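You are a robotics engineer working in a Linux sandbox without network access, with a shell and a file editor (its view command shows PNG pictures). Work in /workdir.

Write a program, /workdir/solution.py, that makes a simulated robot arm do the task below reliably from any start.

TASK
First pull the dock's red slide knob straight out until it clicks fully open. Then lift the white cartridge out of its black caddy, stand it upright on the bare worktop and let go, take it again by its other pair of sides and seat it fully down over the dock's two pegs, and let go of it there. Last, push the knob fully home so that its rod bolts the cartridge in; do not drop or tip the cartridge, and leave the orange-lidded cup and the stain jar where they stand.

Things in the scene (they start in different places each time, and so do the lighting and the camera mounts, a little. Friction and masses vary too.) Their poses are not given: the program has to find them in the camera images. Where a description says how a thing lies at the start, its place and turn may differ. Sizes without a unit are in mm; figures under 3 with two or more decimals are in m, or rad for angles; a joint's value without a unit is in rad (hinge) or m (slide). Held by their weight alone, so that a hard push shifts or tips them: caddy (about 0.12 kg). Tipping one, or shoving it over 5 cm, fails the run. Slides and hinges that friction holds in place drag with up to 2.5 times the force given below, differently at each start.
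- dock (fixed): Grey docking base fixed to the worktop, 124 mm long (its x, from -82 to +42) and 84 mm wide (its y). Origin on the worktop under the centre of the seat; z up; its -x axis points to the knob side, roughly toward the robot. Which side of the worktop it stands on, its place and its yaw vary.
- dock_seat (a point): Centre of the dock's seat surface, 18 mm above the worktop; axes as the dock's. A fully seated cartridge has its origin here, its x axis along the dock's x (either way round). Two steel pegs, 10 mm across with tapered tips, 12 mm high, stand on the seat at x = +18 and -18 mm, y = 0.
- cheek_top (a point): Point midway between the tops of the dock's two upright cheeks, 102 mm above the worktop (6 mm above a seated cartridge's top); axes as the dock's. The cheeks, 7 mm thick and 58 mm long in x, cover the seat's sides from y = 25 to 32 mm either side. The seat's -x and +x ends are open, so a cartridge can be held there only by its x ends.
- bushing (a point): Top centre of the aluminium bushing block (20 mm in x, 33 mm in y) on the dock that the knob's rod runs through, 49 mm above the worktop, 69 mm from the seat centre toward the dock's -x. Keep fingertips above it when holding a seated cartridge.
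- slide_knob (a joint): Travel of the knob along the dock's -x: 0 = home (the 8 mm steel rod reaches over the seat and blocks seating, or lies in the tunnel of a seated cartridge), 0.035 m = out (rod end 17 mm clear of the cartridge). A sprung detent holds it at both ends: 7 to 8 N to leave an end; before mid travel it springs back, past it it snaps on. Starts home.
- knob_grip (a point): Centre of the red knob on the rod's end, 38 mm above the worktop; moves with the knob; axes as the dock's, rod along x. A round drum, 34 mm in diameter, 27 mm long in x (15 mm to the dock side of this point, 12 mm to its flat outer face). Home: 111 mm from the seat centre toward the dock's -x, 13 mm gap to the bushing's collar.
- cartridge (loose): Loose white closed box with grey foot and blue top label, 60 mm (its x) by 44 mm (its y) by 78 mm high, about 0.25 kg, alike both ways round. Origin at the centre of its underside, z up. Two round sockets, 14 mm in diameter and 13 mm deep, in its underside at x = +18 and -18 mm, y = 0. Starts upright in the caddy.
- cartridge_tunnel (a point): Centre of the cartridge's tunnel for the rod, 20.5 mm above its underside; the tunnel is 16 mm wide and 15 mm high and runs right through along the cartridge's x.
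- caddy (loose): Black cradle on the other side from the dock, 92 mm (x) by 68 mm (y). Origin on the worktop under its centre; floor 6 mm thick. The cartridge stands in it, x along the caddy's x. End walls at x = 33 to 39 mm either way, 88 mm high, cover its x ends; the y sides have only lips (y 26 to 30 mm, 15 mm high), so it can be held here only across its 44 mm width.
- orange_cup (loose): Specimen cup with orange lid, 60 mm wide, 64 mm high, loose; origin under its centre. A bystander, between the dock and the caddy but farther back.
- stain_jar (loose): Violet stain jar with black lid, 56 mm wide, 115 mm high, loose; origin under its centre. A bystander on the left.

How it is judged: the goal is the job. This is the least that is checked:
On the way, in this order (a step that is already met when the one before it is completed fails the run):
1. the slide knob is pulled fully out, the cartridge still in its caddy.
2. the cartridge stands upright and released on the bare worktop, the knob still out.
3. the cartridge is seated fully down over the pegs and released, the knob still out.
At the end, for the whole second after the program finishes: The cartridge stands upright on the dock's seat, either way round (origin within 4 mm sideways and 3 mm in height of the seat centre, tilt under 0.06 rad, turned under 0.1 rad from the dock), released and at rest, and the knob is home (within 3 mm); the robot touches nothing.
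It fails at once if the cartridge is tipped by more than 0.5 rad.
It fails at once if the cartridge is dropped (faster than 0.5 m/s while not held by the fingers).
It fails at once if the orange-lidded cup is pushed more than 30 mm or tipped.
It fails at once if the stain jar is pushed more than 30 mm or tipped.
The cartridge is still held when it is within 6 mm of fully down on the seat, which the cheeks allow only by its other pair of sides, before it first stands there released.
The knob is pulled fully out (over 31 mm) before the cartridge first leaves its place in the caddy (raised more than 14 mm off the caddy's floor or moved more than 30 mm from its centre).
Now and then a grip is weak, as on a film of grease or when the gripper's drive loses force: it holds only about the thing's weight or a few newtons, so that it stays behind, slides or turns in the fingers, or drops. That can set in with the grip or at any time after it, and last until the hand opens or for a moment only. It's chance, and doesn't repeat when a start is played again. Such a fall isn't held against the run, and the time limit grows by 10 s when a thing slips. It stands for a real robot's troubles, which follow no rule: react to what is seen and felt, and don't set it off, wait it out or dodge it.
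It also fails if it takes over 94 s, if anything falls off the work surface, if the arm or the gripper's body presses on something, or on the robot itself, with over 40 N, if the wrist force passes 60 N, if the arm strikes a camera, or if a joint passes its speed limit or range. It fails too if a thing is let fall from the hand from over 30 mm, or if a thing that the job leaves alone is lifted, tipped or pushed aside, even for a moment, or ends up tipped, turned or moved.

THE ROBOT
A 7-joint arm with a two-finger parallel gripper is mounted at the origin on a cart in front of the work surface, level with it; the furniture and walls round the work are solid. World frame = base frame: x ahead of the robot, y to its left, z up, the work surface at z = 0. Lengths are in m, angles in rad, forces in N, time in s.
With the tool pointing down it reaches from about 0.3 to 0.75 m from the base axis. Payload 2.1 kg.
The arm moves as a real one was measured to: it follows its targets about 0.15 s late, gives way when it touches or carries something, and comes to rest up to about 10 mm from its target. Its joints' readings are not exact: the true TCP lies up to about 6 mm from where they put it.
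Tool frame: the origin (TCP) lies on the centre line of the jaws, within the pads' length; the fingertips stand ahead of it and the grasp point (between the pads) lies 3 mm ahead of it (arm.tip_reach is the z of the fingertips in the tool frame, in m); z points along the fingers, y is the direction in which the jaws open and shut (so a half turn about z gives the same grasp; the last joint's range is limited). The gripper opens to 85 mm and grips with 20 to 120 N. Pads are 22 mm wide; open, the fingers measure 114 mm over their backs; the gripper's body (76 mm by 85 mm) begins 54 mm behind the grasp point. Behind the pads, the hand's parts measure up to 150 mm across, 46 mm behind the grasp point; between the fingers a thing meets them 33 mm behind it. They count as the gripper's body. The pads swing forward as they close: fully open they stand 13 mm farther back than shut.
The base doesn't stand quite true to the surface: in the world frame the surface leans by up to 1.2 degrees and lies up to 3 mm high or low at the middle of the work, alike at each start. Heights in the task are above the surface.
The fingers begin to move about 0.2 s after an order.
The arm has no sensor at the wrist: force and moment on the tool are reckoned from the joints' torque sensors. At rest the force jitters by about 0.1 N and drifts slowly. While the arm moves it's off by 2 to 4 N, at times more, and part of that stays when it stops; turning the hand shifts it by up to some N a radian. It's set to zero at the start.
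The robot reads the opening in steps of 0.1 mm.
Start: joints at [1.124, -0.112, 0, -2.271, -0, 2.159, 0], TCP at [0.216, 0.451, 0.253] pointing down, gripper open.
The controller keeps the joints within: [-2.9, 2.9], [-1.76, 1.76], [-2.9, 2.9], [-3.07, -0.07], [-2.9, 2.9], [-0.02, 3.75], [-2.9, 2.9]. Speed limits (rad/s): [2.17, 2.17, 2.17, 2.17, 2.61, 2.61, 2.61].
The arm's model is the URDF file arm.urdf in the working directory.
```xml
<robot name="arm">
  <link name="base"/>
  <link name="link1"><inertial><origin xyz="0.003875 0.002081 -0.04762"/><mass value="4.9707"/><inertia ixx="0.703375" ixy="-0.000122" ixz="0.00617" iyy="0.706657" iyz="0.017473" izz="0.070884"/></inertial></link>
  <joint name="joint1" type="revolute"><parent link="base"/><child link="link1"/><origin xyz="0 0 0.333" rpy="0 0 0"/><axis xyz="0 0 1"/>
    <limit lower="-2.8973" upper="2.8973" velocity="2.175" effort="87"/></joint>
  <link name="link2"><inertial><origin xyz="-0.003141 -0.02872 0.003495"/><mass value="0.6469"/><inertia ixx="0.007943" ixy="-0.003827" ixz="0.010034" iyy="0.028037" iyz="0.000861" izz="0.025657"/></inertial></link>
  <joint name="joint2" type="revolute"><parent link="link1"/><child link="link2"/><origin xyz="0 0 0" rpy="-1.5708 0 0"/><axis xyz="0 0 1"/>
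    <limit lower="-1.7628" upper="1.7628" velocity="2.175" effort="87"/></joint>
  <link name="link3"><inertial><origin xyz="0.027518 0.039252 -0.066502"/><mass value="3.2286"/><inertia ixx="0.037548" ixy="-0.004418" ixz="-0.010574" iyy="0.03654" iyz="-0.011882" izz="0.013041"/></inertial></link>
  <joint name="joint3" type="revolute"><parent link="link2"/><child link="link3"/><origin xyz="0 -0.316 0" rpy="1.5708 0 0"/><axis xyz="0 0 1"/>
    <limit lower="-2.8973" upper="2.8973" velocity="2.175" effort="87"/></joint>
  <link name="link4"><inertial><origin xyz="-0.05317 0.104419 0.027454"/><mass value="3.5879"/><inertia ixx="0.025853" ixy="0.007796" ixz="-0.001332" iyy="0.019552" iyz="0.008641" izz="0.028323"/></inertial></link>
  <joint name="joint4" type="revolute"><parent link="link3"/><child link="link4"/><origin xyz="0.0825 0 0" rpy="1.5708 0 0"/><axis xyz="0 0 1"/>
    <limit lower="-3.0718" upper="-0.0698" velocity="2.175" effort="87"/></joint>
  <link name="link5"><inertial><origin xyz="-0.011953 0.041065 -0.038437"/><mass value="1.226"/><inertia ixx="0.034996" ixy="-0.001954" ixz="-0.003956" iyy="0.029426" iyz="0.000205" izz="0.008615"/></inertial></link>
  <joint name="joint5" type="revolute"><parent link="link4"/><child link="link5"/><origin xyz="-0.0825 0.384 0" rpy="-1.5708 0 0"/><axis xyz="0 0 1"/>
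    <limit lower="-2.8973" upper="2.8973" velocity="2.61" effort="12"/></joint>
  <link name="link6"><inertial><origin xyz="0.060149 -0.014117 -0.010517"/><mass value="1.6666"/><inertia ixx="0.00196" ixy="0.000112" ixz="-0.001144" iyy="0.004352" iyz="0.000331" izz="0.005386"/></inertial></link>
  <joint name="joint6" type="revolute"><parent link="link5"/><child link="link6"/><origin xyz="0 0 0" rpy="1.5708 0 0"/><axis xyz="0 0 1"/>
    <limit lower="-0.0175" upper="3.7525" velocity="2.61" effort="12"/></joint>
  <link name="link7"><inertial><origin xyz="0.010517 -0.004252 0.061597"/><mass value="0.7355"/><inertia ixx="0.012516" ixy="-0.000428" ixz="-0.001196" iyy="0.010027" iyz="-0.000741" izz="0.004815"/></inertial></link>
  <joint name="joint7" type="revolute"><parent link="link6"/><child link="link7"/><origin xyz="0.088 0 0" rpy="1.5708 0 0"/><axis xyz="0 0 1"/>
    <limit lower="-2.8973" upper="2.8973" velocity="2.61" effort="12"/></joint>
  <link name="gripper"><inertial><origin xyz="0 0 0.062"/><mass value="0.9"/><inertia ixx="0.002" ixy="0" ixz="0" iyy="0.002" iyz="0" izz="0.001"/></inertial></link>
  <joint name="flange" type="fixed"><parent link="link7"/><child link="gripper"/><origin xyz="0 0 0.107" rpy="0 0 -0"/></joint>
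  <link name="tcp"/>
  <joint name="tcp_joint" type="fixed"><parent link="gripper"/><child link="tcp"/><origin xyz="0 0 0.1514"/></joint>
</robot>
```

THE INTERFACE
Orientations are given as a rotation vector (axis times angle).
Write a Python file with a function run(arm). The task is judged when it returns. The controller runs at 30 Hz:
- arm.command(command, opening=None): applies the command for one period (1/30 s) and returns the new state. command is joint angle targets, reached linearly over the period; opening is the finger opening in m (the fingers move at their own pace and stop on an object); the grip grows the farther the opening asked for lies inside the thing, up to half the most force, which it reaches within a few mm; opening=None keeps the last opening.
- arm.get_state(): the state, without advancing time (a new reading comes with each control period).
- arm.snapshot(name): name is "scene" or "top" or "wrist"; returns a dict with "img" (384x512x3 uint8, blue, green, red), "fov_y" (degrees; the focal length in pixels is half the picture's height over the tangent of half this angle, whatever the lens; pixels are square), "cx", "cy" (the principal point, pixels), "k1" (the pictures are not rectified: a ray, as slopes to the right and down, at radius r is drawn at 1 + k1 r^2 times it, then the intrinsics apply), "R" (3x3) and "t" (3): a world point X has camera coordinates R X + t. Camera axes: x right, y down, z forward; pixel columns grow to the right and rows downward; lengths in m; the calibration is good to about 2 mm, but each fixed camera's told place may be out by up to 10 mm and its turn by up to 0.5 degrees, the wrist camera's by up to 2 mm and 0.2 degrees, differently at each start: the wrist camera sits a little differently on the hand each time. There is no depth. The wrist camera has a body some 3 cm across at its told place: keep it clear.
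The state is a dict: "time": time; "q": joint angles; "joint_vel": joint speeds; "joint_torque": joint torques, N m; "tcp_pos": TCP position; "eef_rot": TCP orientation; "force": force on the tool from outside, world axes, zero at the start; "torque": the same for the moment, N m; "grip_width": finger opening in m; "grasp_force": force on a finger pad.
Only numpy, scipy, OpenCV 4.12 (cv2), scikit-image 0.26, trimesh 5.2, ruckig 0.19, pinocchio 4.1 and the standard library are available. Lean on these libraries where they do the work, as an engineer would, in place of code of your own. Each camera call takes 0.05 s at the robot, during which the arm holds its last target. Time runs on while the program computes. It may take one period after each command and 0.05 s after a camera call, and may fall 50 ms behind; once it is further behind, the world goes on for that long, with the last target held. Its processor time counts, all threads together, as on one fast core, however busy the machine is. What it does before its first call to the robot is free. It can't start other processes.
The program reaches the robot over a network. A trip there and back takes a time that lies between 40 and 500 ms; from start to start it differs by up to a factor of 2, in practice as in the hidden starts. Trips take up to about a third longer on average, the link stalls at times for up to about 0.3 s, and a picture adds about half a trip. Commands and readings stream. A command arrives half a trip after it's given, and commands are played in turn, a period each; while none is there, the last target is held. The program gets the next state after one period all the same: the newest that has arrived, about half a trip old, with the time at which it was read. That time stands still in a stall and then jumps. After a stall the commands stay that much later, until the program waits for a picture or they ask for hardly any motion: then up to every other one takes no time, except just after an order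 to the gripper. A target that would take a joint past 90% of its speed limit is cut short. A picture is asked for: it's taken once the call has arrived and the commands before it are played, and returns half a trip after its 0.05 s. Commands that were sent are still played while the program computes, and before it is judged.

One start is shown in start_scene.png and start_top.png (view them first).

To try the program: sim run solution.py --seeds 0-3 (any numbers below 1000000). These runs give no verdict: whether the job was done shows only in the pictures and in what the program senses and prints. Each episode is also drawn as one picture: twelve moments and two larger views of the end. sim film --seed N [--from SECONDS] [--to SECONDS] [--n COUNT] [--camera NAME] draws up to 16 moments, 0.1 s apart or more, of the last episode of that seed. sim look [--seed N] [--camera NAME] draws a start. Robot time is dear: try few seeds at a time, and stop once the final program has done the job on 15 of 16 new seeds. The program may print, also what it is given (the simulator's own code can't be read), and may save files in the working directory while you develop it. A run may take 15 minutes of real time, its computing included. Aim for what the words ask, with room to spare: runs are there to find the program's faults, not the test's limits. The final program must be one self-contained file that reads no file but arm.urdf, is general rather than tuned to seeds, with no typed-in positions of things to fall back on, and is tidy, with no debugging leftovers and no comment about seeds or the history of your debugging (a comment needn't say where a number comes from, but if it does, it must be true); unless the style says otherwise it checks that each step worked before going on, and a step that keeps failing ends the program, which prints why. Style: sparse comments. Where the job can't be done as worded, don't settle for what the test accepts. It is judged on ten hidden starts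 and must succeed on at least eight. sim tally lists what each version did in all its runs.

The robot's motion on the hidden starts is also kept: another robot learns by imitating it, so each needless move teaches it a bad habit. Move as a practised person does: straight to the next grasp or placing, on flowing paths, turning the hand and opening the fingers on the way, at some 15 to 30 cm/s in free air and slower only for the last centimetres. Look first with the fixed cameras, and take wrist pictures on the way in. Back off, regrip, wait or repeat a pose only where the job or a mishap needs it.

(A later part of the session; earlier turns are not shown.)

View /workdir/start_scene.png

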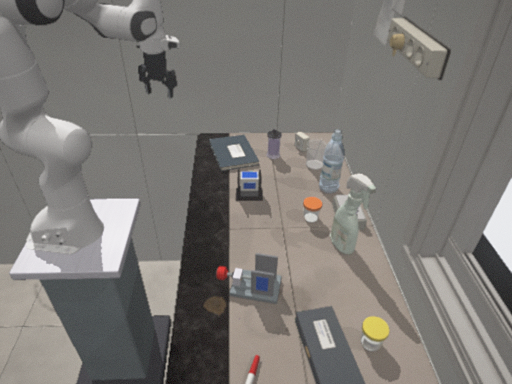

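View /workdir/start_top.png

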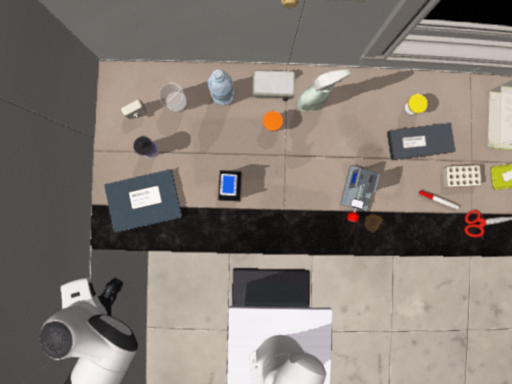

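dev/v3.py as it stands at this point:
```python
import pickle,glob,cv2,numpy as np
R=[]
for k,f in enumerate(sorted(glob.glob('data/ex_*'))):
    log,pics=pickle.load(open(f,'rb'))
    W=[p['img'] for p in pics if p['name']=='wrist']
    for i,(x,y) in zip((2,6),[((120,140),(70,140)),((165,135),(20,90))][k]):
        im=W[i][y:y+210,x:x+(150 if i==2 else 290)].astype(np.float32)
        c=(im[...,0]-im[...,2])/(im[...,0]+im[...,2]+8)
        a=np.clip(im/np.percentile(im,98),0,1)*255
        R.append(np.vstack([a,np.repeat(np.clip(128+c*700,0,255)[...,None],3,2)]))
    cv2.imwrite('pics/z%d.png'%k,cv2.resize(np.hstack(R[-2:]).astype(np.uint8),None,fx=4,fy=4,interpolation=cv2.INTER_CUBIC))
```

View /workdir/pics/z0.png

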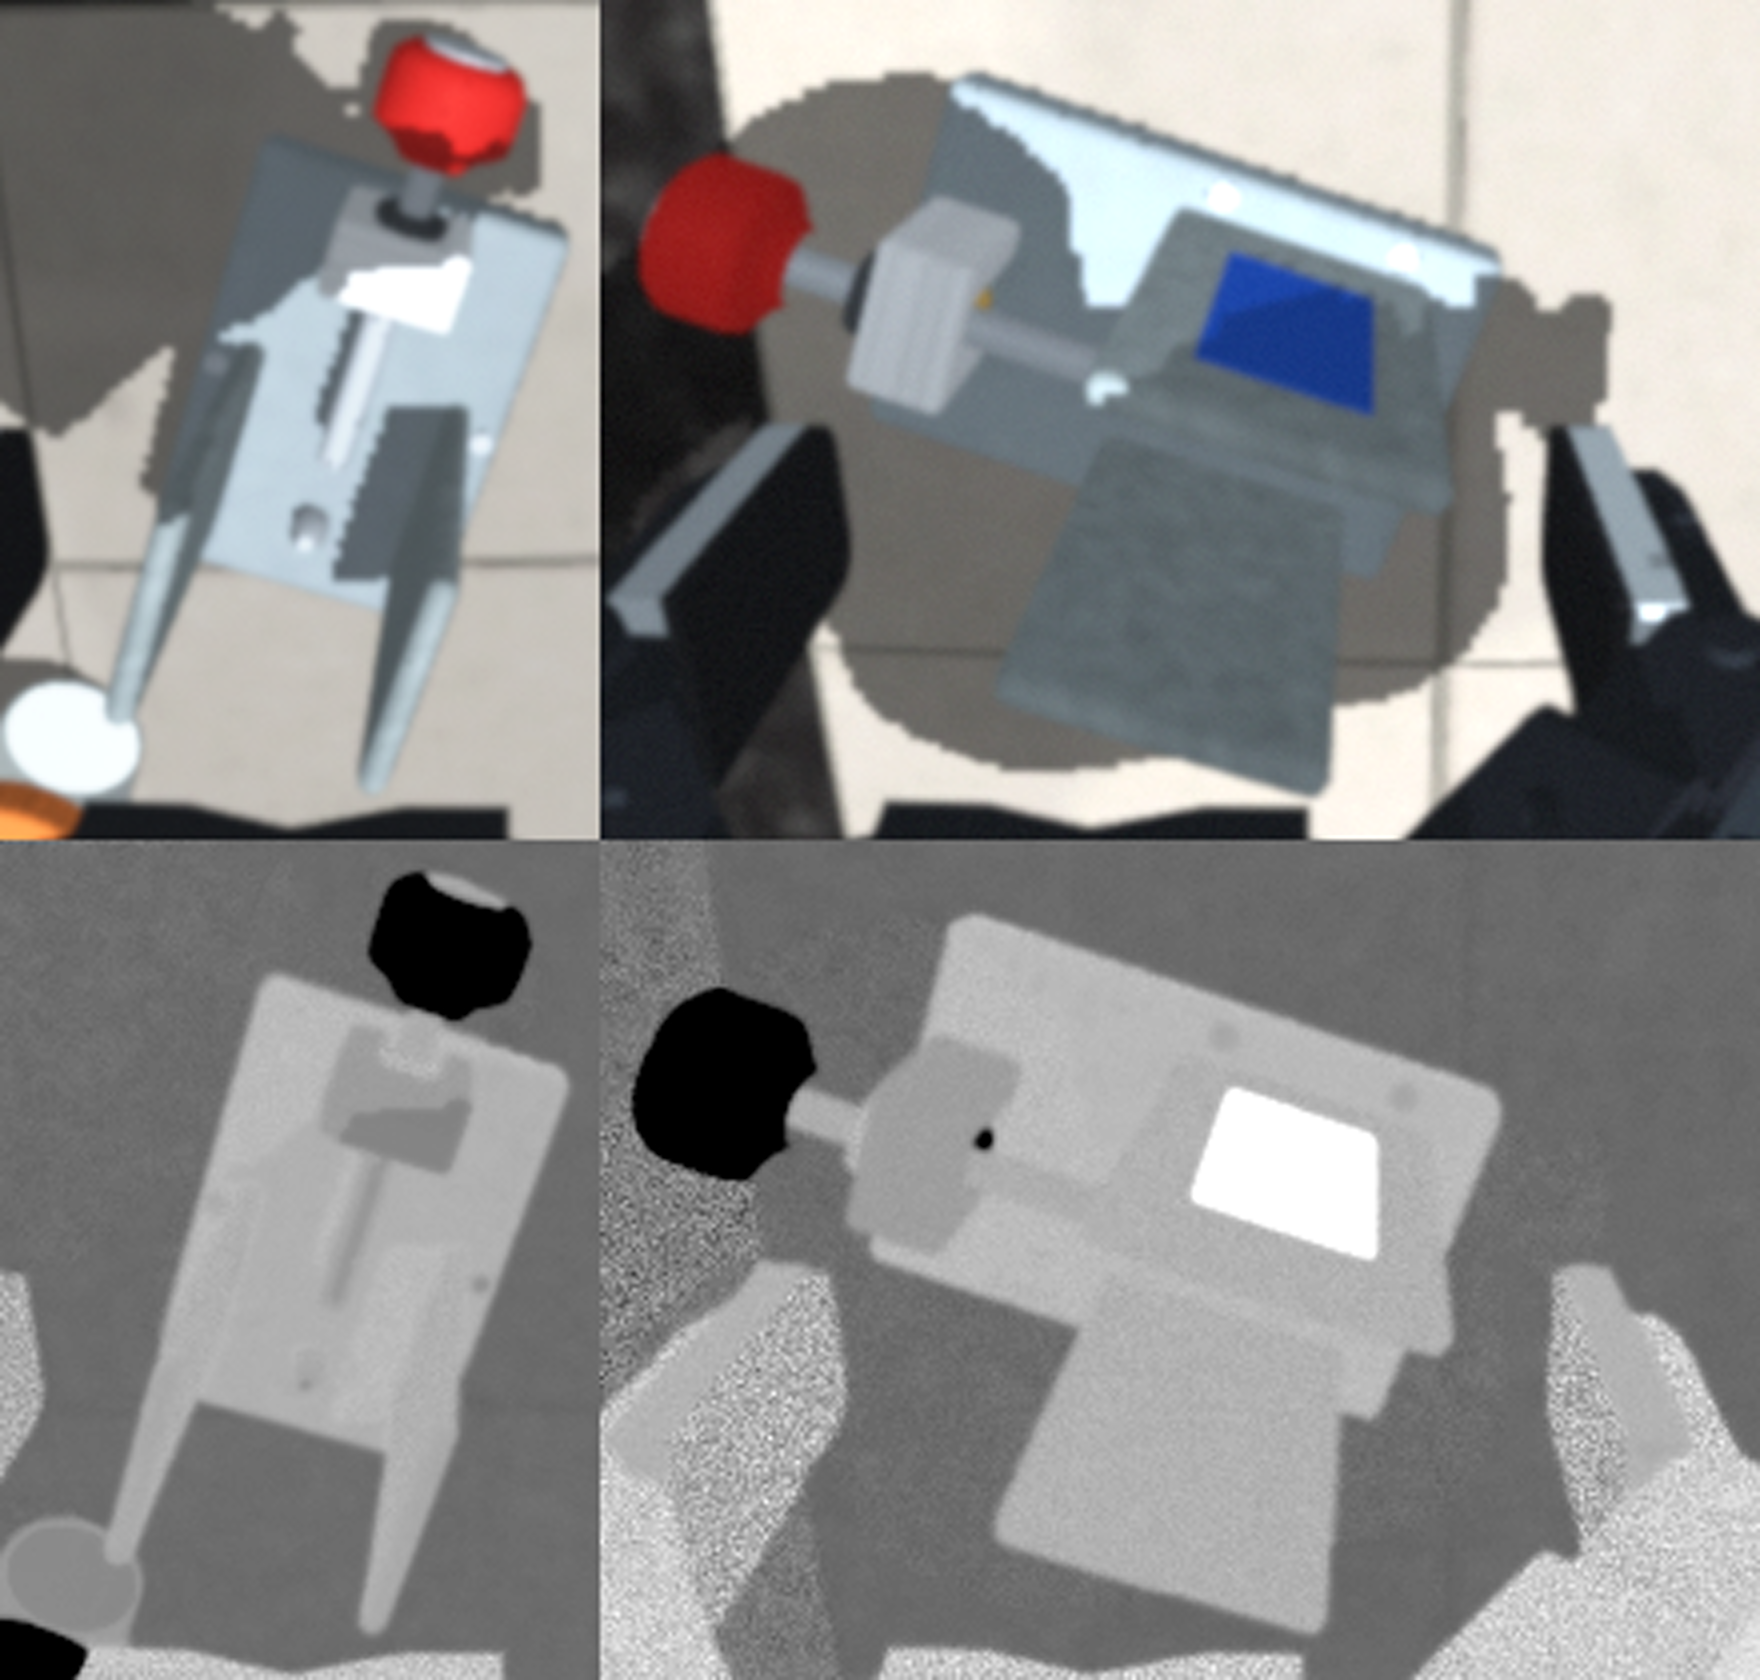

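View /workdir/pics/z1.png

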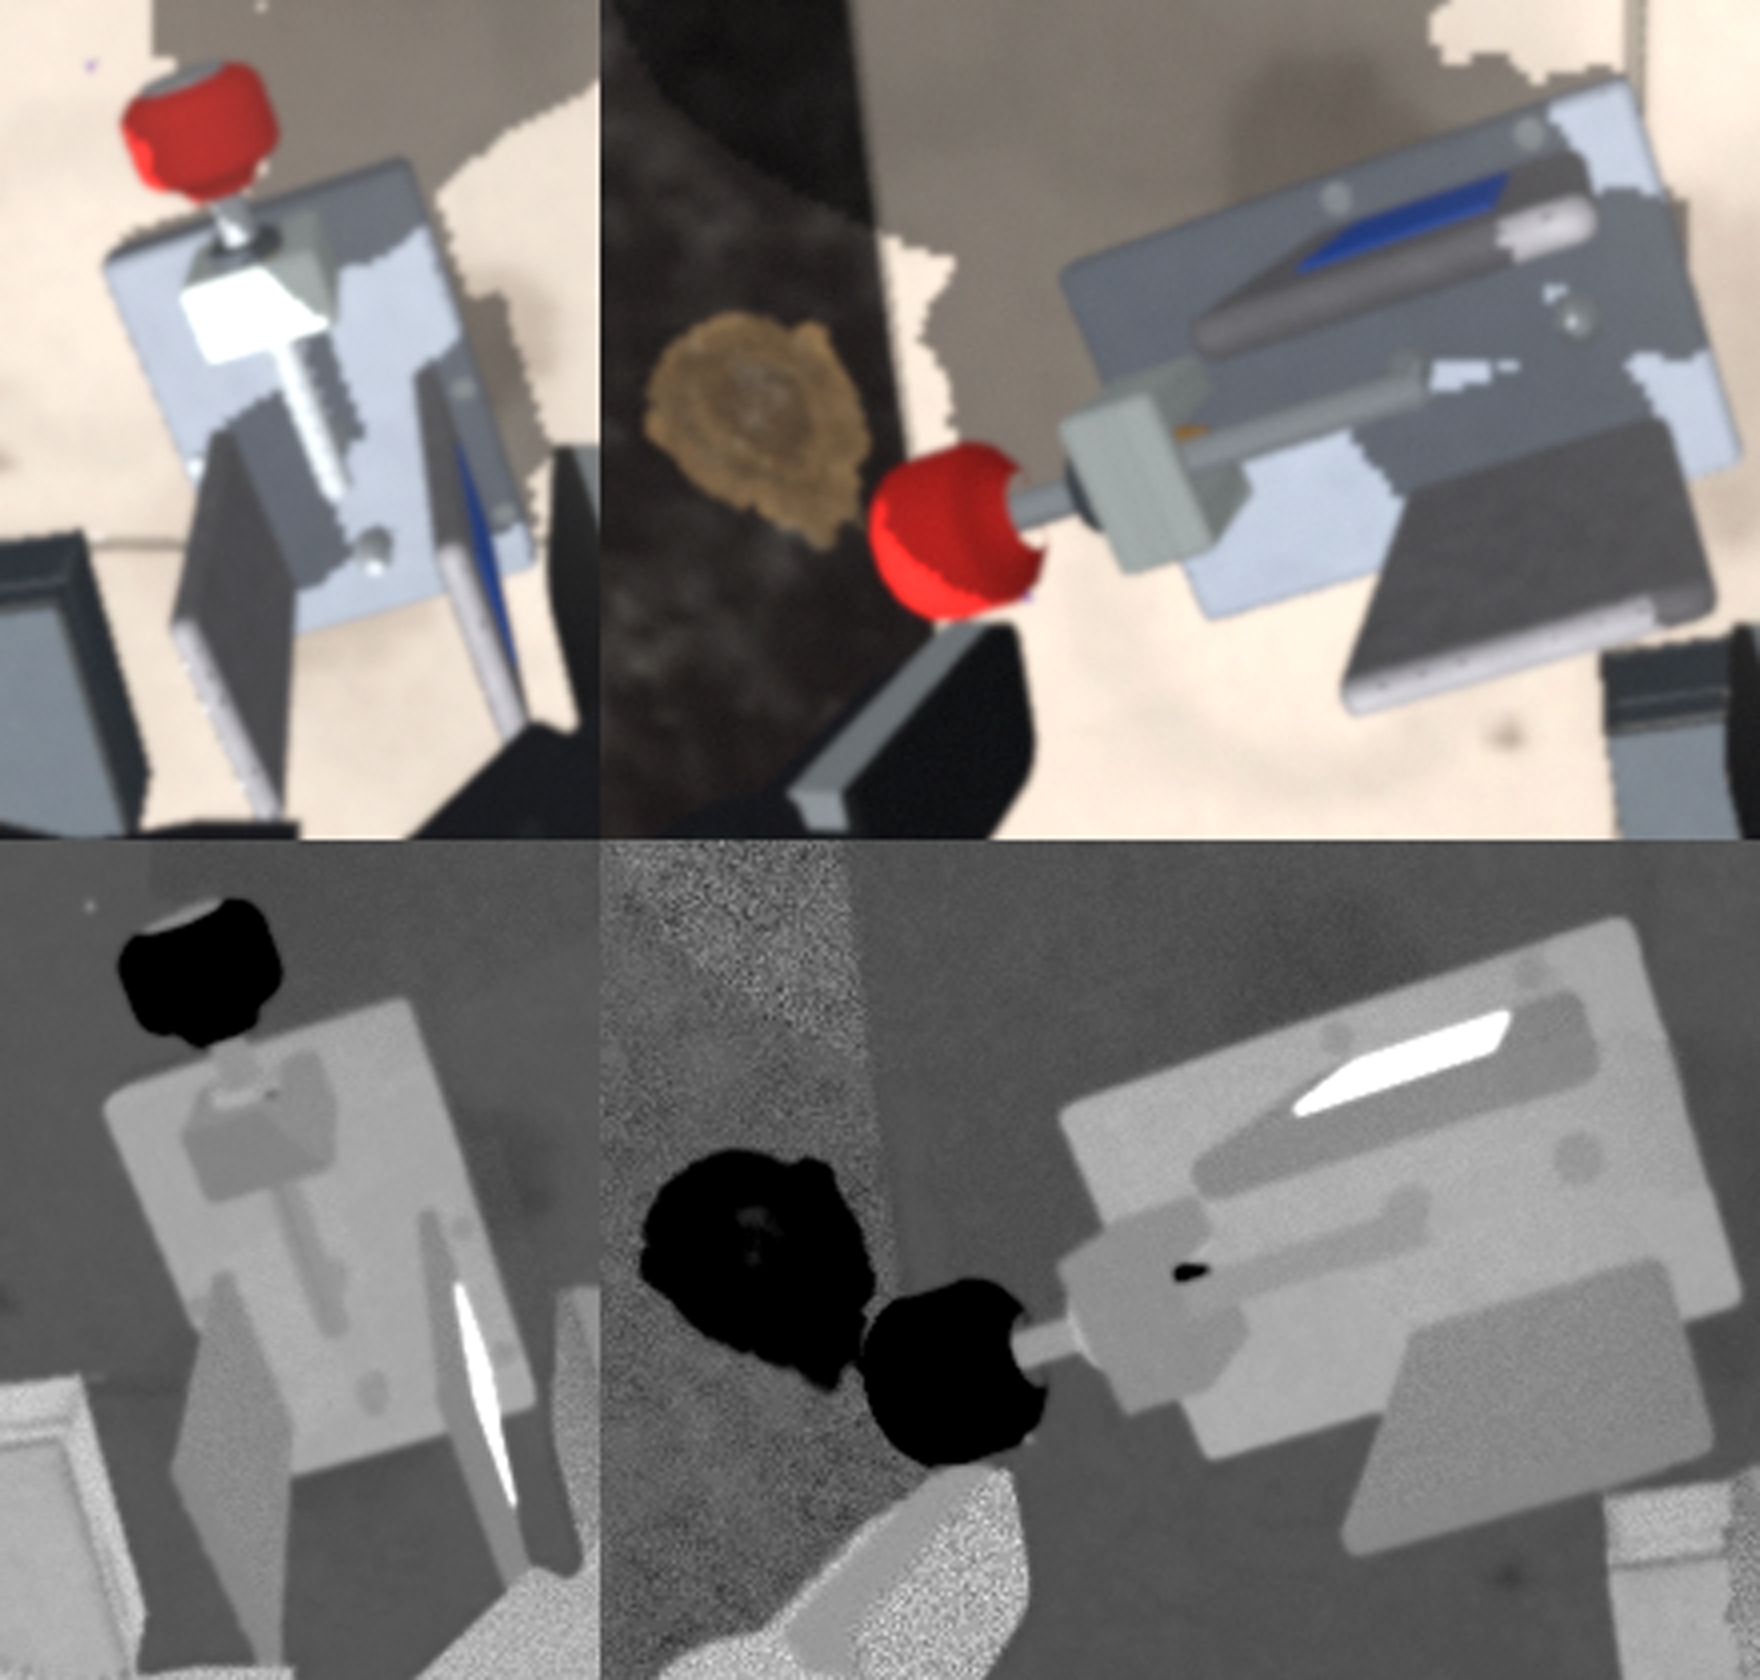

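```bash
cd /workdir; cat > dev/vis.py <<'E'
import itertools
from collections import namedtuple

import cv2
import numpy as np
import pinocchio as pin

MM = 1e-3
Z = np.array([0.0, 0.0, 1.0])


def frame(p=(0, 0, 0), yaw=0.0):
    return pin.SE3(pin.exp3(yaw * Z), np.array(p, float))


def apply(pose, points):
    return points @ pose.rotation.T + pose.translation


def yaw_of(pose):
    return np.arctan2(pose.rotation[1, 0], pose.rotation[0, 0])


def wrap(angle, period=2 * np.pi):
    return (angle + period / 2) % period - period / 2


def box(x, y, z, bevel=0.0):
    """Corners of a bevelled box, from its limits in mm."""
    corners = np.array(list(itertools.product(x, y, z)), float)
    if bevel:
        inward = np.sign(corners.mean(0) - corners) * bevel
        corners = np.vstack([corners + inward * (1 - axis) for axis in np.eye(3)])
    return np.unique(corners, axis=0) * MM


def drum(profile):
    turn = np.linspace(0, 2 * np.pi, 24, endpoint=False)
    return np.array([(x, r * np.cos(a), r * np.sin(a)) for x, r in profile for a in turn]) * MM


# A convex part: tint is +1 if it is bluer than what lies round it and -1 if redder.
# A label also has the direction that it faces.
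Part = namedtuple("Part", "points tint facing", defaults=(1, None))


def dock_model(d=(18,1,1,16,40,82,0.3,102)):
    h,b1,b2,lx,z0,z1,ly,top=d
    return [Part(box((-82, 42), (-42, 42), (0, h), b1)),
        Part(box((-79, -59), (-16.5, 16.5), (10, 49), 1)),
        *[Part(box((-29, 29), (25 * s, 32 * s), (10, top), b2)) for s in (-1, 1)],
        *[Part(box((-lx, lx), ((32+ly) * s,), (z0, z1)), 1, (0, s, 0)) for s in (-1, 1)]]
def cart_model(d=(26,18)):
    return [Part(box((-d[0], d[0]), (-d[1], d[1]), (78.3,)), 1, (0, 0, 1))]
DOCK=dock_model()
CARTRIDGE=cart_model()
KNOB = [Part(drum([(-12, 12), (-8, 17), (6, 17), (15, 9)]), -1)]


def hand_shape(opening):
    half = opening / MM / 2
    shape = [box((-40, 40), (-45, 45), (-100, -48))]
    for s in (-1, 1):
        shape.append(box((-14, 14), (s * (half - 2), s * (half + 17)), (-30, 24 - half * 0.25)))
        shape.append(np.vstack([box((-21, 21), (s * (half + 2), s * (half + 25)), (-22,)),
                                box((-21, 21), (0, s * 80), (-55,))]))
    return shape


def chroma(bgr):
    return (bgr[..., 0] - bgr[..., 2]) / (bgr[..., 0] + bgr[..., 2] + 4)


def inside(polygon, xy, margin=0.0):
    edge = np.roll(polygon, -1, 0) - polygon
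    out = np.c_[edge[:, 1], -edge[:, 0]] / (np.linalg.norm(edge, axis=1)[:, None] + 1e-12)
    return (xy @ out.T - (polygon * out).sum(1)).max(1) < margin


class View:
    def __init__(self, shot):
        self.img = shot["img"]
        self.bgr = self.img.astype(np.float32)
        self.focal = self.img.shape[0] / 2 / np.tan(np.radians(shot["fov_y"]) / 2)
        self.centre = np.array([shot["cx"], shot["cy"]])
        self.k1 = shot["k1"]
        self.from_world = pin.SE3(np.array(shot["R"]), np.array(shot["t"]))
        self.pose = self.from_world.inverse()
        self.hidden = []

    def slopes(self, points):
        local = apply(self.from_world, points)
        return local[:, :2] / np.maximum(local[:, 2:], 0.01)

    def project(self, points):
        xy = self.slopes(points)
        r2 = np.minimum((xy ** 2).sum(1, keepdims=True), 2.0)
        return xy * (1 + self.k1 * r2) * self.focal + self.centre

    def at_height(self, pixels, z):
        drawn = xy = (np.atleast_2d(pixels) - self.centre) / self.focal
        for _ in range(6):
            xy = drawn / (1 + self.k1 * (xy ** 2).sum(1, keepdims=True))
        rays = np.c_[xy, np.ones(len(xy))] @ self.pose.rotation.T
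        eye = self.pose.translation
        return eye + rays * (z - eye[2]) / rays[:, 2:]

    def hull(self, points):
        xy = self.slopes(points)
        order = cv2.convexHull(xy.astype(np.float32), returnPoints=False)[:, 0]
        return order, xy[order]

    def hide(self, pose, shape):
        self.hidden += [self.hull(apply(pose, points))[1] for points in shape]

    def outline(self, pose, parts, spacing):
        """Visible points on a model's outline: in the model's frame, image normals, tints."""
        eye = pose.actInv(self.pose.translation)
        hulls = [self.hull(apply(pose, part.points)) for part in parts]
        found = [np.empty((0, 6))]
        for part, (order, polygon) in zip(parts, hulls):
            if part.facing is not None:
                sight = eye - part.points.mean(0)
                if sight @ part.facing < 0.12 * np.linalg.norm(sight):
                    continue
            edge = np.roll(polygon, -1, 0) - polygon
            length = np.linalg.norm(edge, axis=1) * self.focal
            ends = np.cumsum(length)
            along = np.arange(spacing / 2, ends[-1], spacing)
            i = np.searchsorted(ends, along)
            u = ((ends[i] - along) / length[i])[:, None]
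            points = part.points[order[i]] * u + part.points[np.roll(order, -1)[i]] * (1 - u)
            normal = np.c_[edge[i, 1], -edge[i, 0]] * self.focal / length[i, None]
            world = apply(pose, points)
            xy, uv = self.slopes(world), self.project(world)
            keep = ((uv > 5) & (uv < np.array(self.img.shape[1::-1]) - 6)).all(1)
            covers = self.hidden
            if part.facing is None:
                covers = covers + [h[1] for other, h in zip(parts, hulls) if other is not part]
            for cover in covers:
                keep &= ~inside(cover, xy, 1.5 / self.focal)
            found.append(np.c_[points, normal, np.full(len(i), part.tint)][keep])
        found = np.vstack(found)
        return found[:, :3], found[:, 3:5], found[:, 5]

    def sample(self, uv):
        uv = uv.astype(np.float32)
        return cv2.remap(self.bgr, uv[..., 0], uv[..., 1], cv2.INTER_LINEAR,
                         borderMode=cv2.BORDER_REPLICATE)

    def edges(self, uv, normal, tint, reach):
        """Offset of the colour edge along each normal, and whether there is one."""
        steps = np.arange(-reach - 2, reach + 2.1, 0.5)
        colour = self.sample(uv[:, None] + steps[:, None] * normal[:, None])
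        tone = chroma(colour) * tint[:, None]
        light = colour.sum(2)
        drop = (tone[:, 2:-6] - tone[:, 6:-2]) * (np.minimum(light[:, :-8], light[:, 8:]) > 70)
        best = np.argmax(drop * (1 - 0.5 * (steps[4:-4] / reach) ** 2), axis=1)
        rows = np.arange(len(uv))
        halfway = chroma((colour[rows, best] + colour[rows, best + 8]) / 2) * tint
        over = tone[rows[:, None], best[:, None] + np.arange(9)] - halfway[:, None]
        k = np.clip((over > 0).sum(1) - 1, 0, 7)
        part = over[rows, k] / np.maximum(over[rows, k] - over[rows, k + 1], 1e-4)
        return steps[best + k] + 0.5 * np.clip(part, 0, 1), drop[rows, best] > 0.025


def nudge(pose, twist):
    return pose * pin.SE3(pin.exp3(twist[3:]), twist[:3].copy())


def fit(views, parts, guess, spread, reaches=(8, 5, 3, 2), spacing=4.0):
    """Pose that lays a model's outline on the colour edges, and the share of it that fits."""
    twist, share = np.zeros(6), 0.0
    for reach in reaches:
        pose = nudge(guess, twist)
        slope, miss, total = [], [], 0
        for view in views:
            points, normal, tint = view.outline(pose, parts, spacing)
            if not len(points):
                continue
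            total += len(points)
            uv = view.project(apply(pose, points))
            offset, seen = view.edges(uv, normal, tint, reach)
            moved = [view.project(apply(nudge(guess, twist + 1e-5 * d), points)) for d in np.eye(6)]
            slope.append(((np.array(moved) - uv) * normal).sum(2).T[seen] / 1e-5)
            miss.append(offset[seen])
        if sum(map(len, miss)) < 10:
            return guess, 0.0
        slope, miss = np.vstack(slope) * spread, np.concatenate(miss)
        step = np.zeros(6)
        for scale in np.geomspace(reach, max(0.4, reach / 6), 5):
            weight = 1 / (1 + ((miss - slope @ step) / scale) ** 2) ** 2
            step = np.linalg.solve(slope.T * weight @ slope + np.eye(6),
                                   slope.T * weight @ miss - twist / spread)
        twist = twist + step * spread
        share = (abs(miss - slope @ step) < 1).sum() / total
    return nudge(guess, twist), share


def blobs(mask, least):
    count, labels, stats, centres = cv2.connectedComponentsWithStats(mask.astype(np.uint8))
    return [(centres[i], stats[i, cv2.CC_STAT_AREA], labels == i)
            for i in range(1, count) if stats[i, cv2.CC_STAT_AREA] >= least]


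def coloured(view, hue, width, saturation):
    h, s, v = cv2.split(cv2.cvtColor(view.img, cv2.COLOR_BGR2HSV))
    return (abs((h.astype(np.int16) - hue + 90) % 180 - 90) <= width) & (s > saturation) & (v > 45)


def knob_at(dock, travel):
    return dock * frame((-0.111 - travel, 0, 0.038))


def contrast(view, parts, pose):
    points, normal, tint = view.outline(pose, parts, 2.0)
    if not len(points):
        return 0.0
    uv = view.project(apply(pose, points))
    tone = chroma(view.sample(np.stack([uv - 2 * normal, uv + 2 * normal], 1)))
    return np.clip((tone[:, 0] - tone[:, 1]) * tint / 0.1, -1, 1).mean()
E
cat > dev/t1.py <<'E'
import pickle,glob,sys,time
sys.path.insert(0,'dev')
from vis import *
np.set_printoptions(precision=2,suppress=True,linewidth=150)
MOUNT=None
def wv(p):
    global MOUNT
    v=View(p);s=p['state']
    if p['name']=='wrist':
        if MOUNT is None:MOUNT=pin.SE3(pin.exp3(s['eef_rot']),s['tcp_pos']).inverse()*v.pose
        v.hide(v.pose*MOUNT.inverse(),hand_shape(s['grip_width']))
    return v
def draw(v,items,k=3):
    im=cv2.resize(v.img,None,fx=k,fy=k,interpolation=cv2.INTER_CUBIC);A=[]
    for pose,parts in items:
        P,n,t=v.outline(pose,parts,3);uv=v.project(apply(pose,P));A.append(uv)
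        for u in uv:cv2.circle(im,tuple(np.round((u+.5)*k-.5).astype(int)),1,(0,255,0),-1)
    for h in v.hidden:
        uv=h*(1+v.k1*np.minimum((h**2).sum(1,keepdims=True),2))*v.focal+v.centre;cv2.polylines(im,[(uv*k).astype(np.int32)],True,(0,255,255))
    return im
def show(p):return np.r_[p.translation*1e3,pin.rpy.matrixToRpy(p.rotation)*1e3]
if __name__=='__main__':
  for k,f in enumerate(sorted(glob.glob('data/ex_*'))):
    log,pics=pickle.load(open(f,'rb'));V=[wv(p) for p in pics];ims=[]
    K=[np.array([.479,.125,0]),np.array([.48,-.2765,0])][k]
    g=max((frame(K,y)*frame((.111,0,0)) for y in np.arange(-.6,.6,.05)),key=lambda p:contrast(V[0],DOCK,p))
    print(show(g))
    for i in (0,1,3,4,5,6,7,8):
        t=time.process_time()
        p,s=fit([V[i]],DOCK,g,np.array([.01,.01,.004,.015,.015,.1]),(12,8,5,3,2,2) if i>1 else (4,3,2,2),4 if i>1 else 2);t=time.process_time()-t
        print(i,show(p),round(s,2),round(t,3))
        if i in(4,6,7,8):ims.append(draw(V[i],[(p,DOCK),(knob_at(p,0),KNOB)])[300:1100,100:1100])
    cv2.imwrite('pics/z%d.png'%k,np.vstack([np.hstack(ims[:2]),np.hstack(ims[2:])]))
E
python dev/t1.py
```

View /workdir/pics/z0.png

```text
[ 583.27   86.94    0.      0.      0.   -350.  ]
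0 [ 583.67   87.28    0.3     0.06    0.07 -341.03] 1.0 0.015
1 [ 578.44  103.4     2.48   -2.63    1.26 -339.9 ] 0.9 0.015
3 [ 587.05   83.93    3.33   -0.53    2.23 -319.62] 0.93 0.028
4 [ 587.08   83.85    3.43   -0.65    2.32 -319.35] 0.93 0.028
5 [ 586.89   86.2     3.71   -2.05    2.99 -309.47] 0.93 0.029
6 [ 583.27   86.94    0.      0.      0.   -350.  ] 0.0 0.009
7 [ 582.59   78.18    0.94   -1.97   -0.69 -323.08] 0.79 0.037
8 [ 582.78   80.04    4.22   -3.59    0.98 -319.1 ] 0.75 0.036
[ 586.04 -243.7     0.      0.     -0.    300.  ]
0 [ 585.35 -243.95   -0.97   -6.15    0.33  321.99] 1.0 0.015
1 [ 596.8  -246.56   -2.64    7.24    1.09  311.21] 0.86 0.016
3 [ 590.25 -241.22    0.16    0.28    0.12  249.29] 0.23 0.029
4 [ 589.51 -238.14    0.06   -0.34    0.12  330.35] 0.23 0.029
5 [ 598.44 -258.54    1.17    0.05    1.12  345.43] 0.77 0.03
6 [ 586.04 -243.7     0.      0.     -0.    300.  ] 0.0 0.005
7 [ 583.32 -239.1    -9.45   -2.36    1.21  324.61] 0.26 0.03
8 [ 584.86 -242.94   -0.85    0.09    2.12  333.84] 0.18 0.036
```

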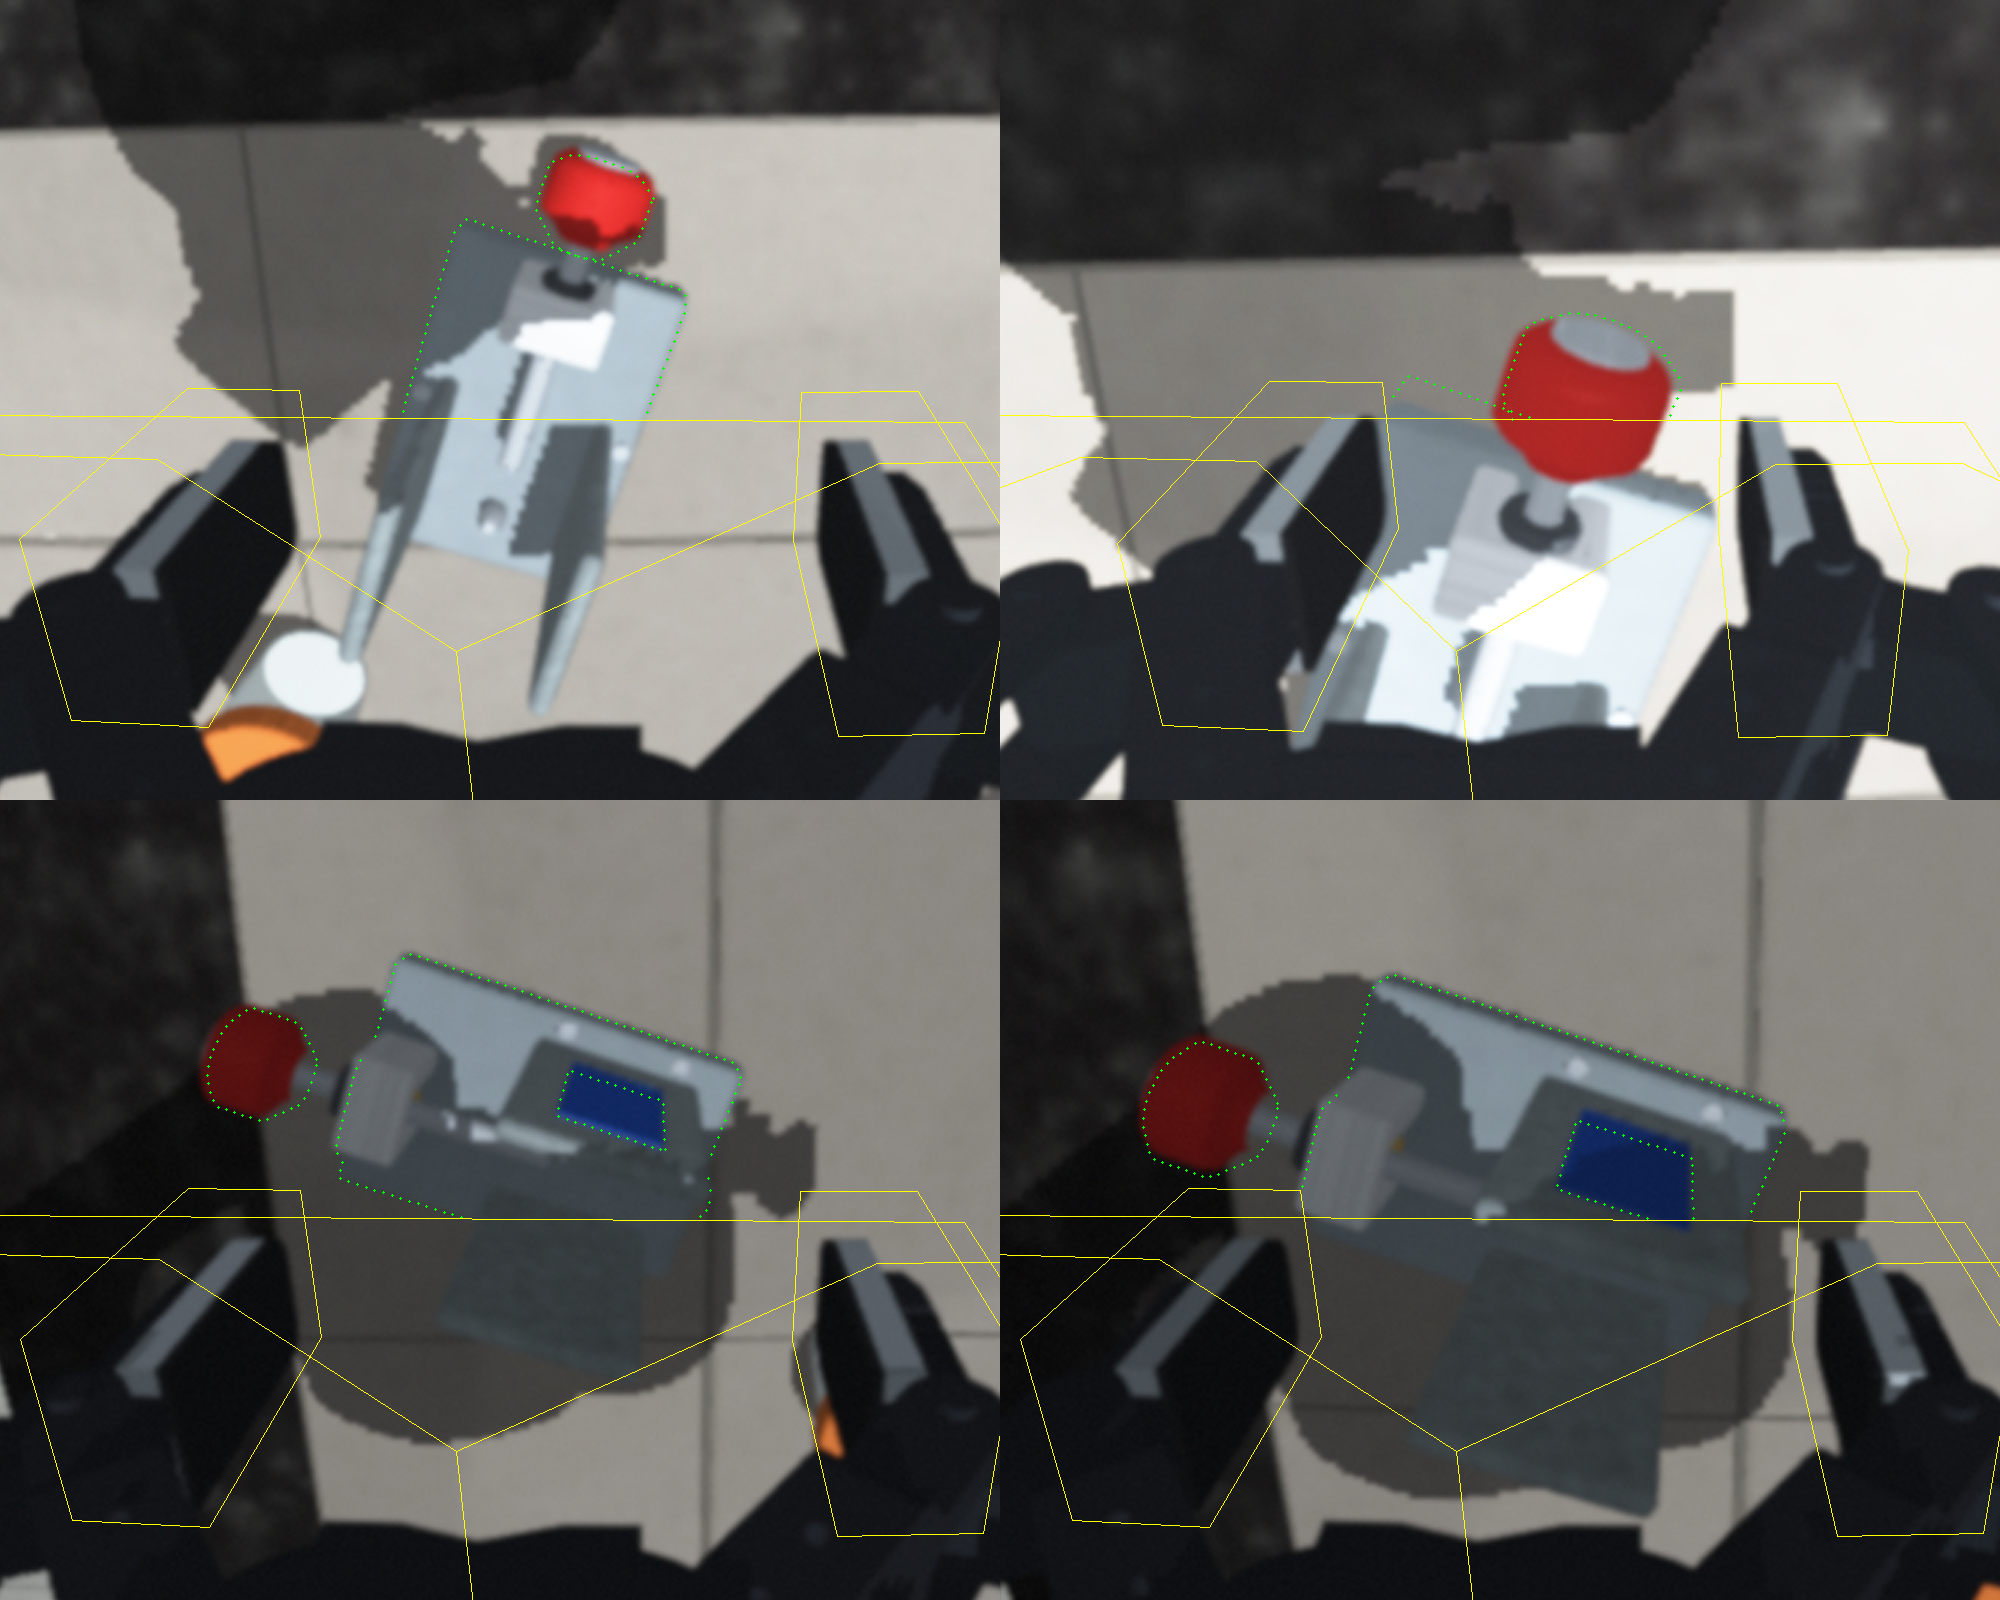

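```bash
cd /workdir; python - <<'E'
import re
s=open('dev/vis.py').read()
a=s.index('def hand_shape');b=s.index('def chroma')
s=s[:a]+'''def hand_shape(opening):
    half = opening / MM / 2
    shape = [box((-22, 22), (-45, 45), (-100, -62))]
    for s in (-1, 1):
        shape.append(box((-12, 12), (s * (half - 2), s * (half + 16)), (-25, 24 - half * 0.3)))
        shape.append(np.vstack([box((-19, 19), (s * (half + 3), s * (half + 30)), (-22,)),
                                box((-19, 19), (s * 10, s * 80), (-62,))]))
    return shape


'''+s[b:]
open('dev/vis.py','w').write(s)
E
cat > dev/t2.py <<'E'
import sys
sys.path.insert(0,'dev')
from t1 import *
from scipy.optimize import minimize
items=[];carts=[]
for k,f in enumerate(sorted(glob.glob('data/ex_*'))):
    log,pics=pickle.load(open(f,'rb'));V=[wv(p) for p in pics];ims=[]
    g=[frame((.587,.084,.003),-.32),frame((.598,-.2585,.001),.345)][k]
    for i in (4,5,7,8):items.append([V[i],g])
    for i in (9,10):carts.append([V[i],[frame((.595,-.246,.006),.3),frame((.598,.196,.006),0)][k]])
def resid(v,p,parts):
    P,n,t=v.outline(p,parts,2);uv=v.project(apply(p,P));o,s=v.edges(uv,n,t,3);return np.where(s,np.log1p((o/.5)**2),1.5).mean()
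SP=np.array([.01,.01,.006,.03,.03,.1])
d=np.array((18,1,1,17,35,80,0.3,102.))
def cost(d,upd=False):
    m=dock_model(d);c=0
    for it in items:
        p,s=fit([it[0]],m,it[1],SP,(12,8,5,3,2,2) if upd==2 else (3,2),3)
        if upd:it[1]=p;print(show(p),round(s,2))
        c+=resid(it[0],p,m)
    return c/len(items)
print(cost(d,2))
for st in (2,1,.5):
  for rep in range(2):
    best=cost(d)
    for j in (0,1,2,3,4,5,6):
        for sg in (1,-1):
            while True:
                e=d.copy();e[j]+=sg*st*(.3 if j in(1,2,6) else 1)
                if j in(1,2) and e[j]<=0:break
                c=cost(e)
                if c<best:best,d=c,e
                else:break
    print(d,best)
cost(d,1)
ims=[draw(v,[(p,dock_model(d)),(knob_at(p,0),KNOB)])[400:1100,100:1100] for v,p in [items[i] for i in (0,3,5,6)]]
cv2.imwrite('pics/z0.png',np.vstack([np.hstack(ims[:2]),np.hstack(ims[2:])]))
for v,g in carts:
    c,a,m=max(blobs(coloured(v,112,12,120),300),key=lambda b:b[1])
    ct=max(cv2.findContours(m.astype(np.uint8),0,1)[0],key=len)[:,0]
    print(cv2.minAreaRect((v.at_height(ct,.084)[:,:2]*1e3).astype(np.float32)),v.pose.translation[2])
E
python dev/t2.py
```

View /workdir/pics/z0.png

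```text
[ 586.48   83.93    4.75  -23.88    2.79 -318.41] 0.86
[ 586.54   85.85    4.61  -21.03   -0.31 -314.94] 0.96
[ 582.86   78.34    2.33  -22.22  -12.42 -317.77] 0.79
[ 583.08   79.26    1.74   -2.22  -21.95 -310.31] 0.67
[ 595.56 -260.96    5.35  -19.48   21.89  335.22] 0.86
[ 596.73 -259.26    6.02  -23.03    9.5   337.93] 0.93
[ 590.44 -263.4     6.88  -23.76   11.14  334.39] 0.91
[ 590.99 -262.19    7.35  -22.17    9.52  335.47] 0.91
0.5598761024661811
[ 16.    1.    4.   15.   29.   84.   -0.3 102. ] 0.35714370187039535
[ 14.    1.6   4.6  15.   31.   86.   -0.3 102. ] 0.30182852683443523
[ 15.    2.2   4.6  15.   31.   85.   -0.3 102. ] 0.2824032214912215
[ 16.    2.5   4.6  15.   31.   85.   -0.3 102. ] 0.27416487077391716
[ 16.     2.5    4.6   15.    31.5   85.    -0.15 102.  ] 0.2725706928429363
[ 16.     2.5    4.6   15.    31.5   85.    -0.15 102.  ] 0.2725706928429363
[ 585.4    84.47    9.21  -23.1   -17.53 -316.53] 0.96
[ 585.12   86.43    9.16  -21.21  -21.77 -314.26] 0.99
[ 583.4    79.95    7.73  -26.21  -13.64 -318.47] 0.96
[ 583.37   80.97    7.46  -28.47  -14.86 -317.06] 0.94
[ 594.3  -261.1    10.14  -21.36    0.73  337.41] 0.97
[ 594.89 -259.51   10.58  -14.23    1.53  339.34] 0.94
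[ 590.47 -263.17   10.54  -22.56   12.37  334.02] 0.96
[ 590.97 -261.97   11.02  -20.61    9.41  335.94] 0.92
((596.9788818359375, -250.0530242919922), (53.574398040771484, 37.100032806396484), 12.749347686767578) 0.31915095813255623
((598.9280395507812, -248.90139770507812), (54.91490936279297, 38.001182556152344), 12.853094100952148) 0.25817672207518494
((612.5963745117188, 178.14926147460938), (35.93120193481445, 52.52516555786133), 86.60945892333984) 0.3202397175174936
((612.963623046875, 179.23480224609375), (36.64472579956055, 53.81031036376953), 86.65193176269531) 0.2552370448890749
```

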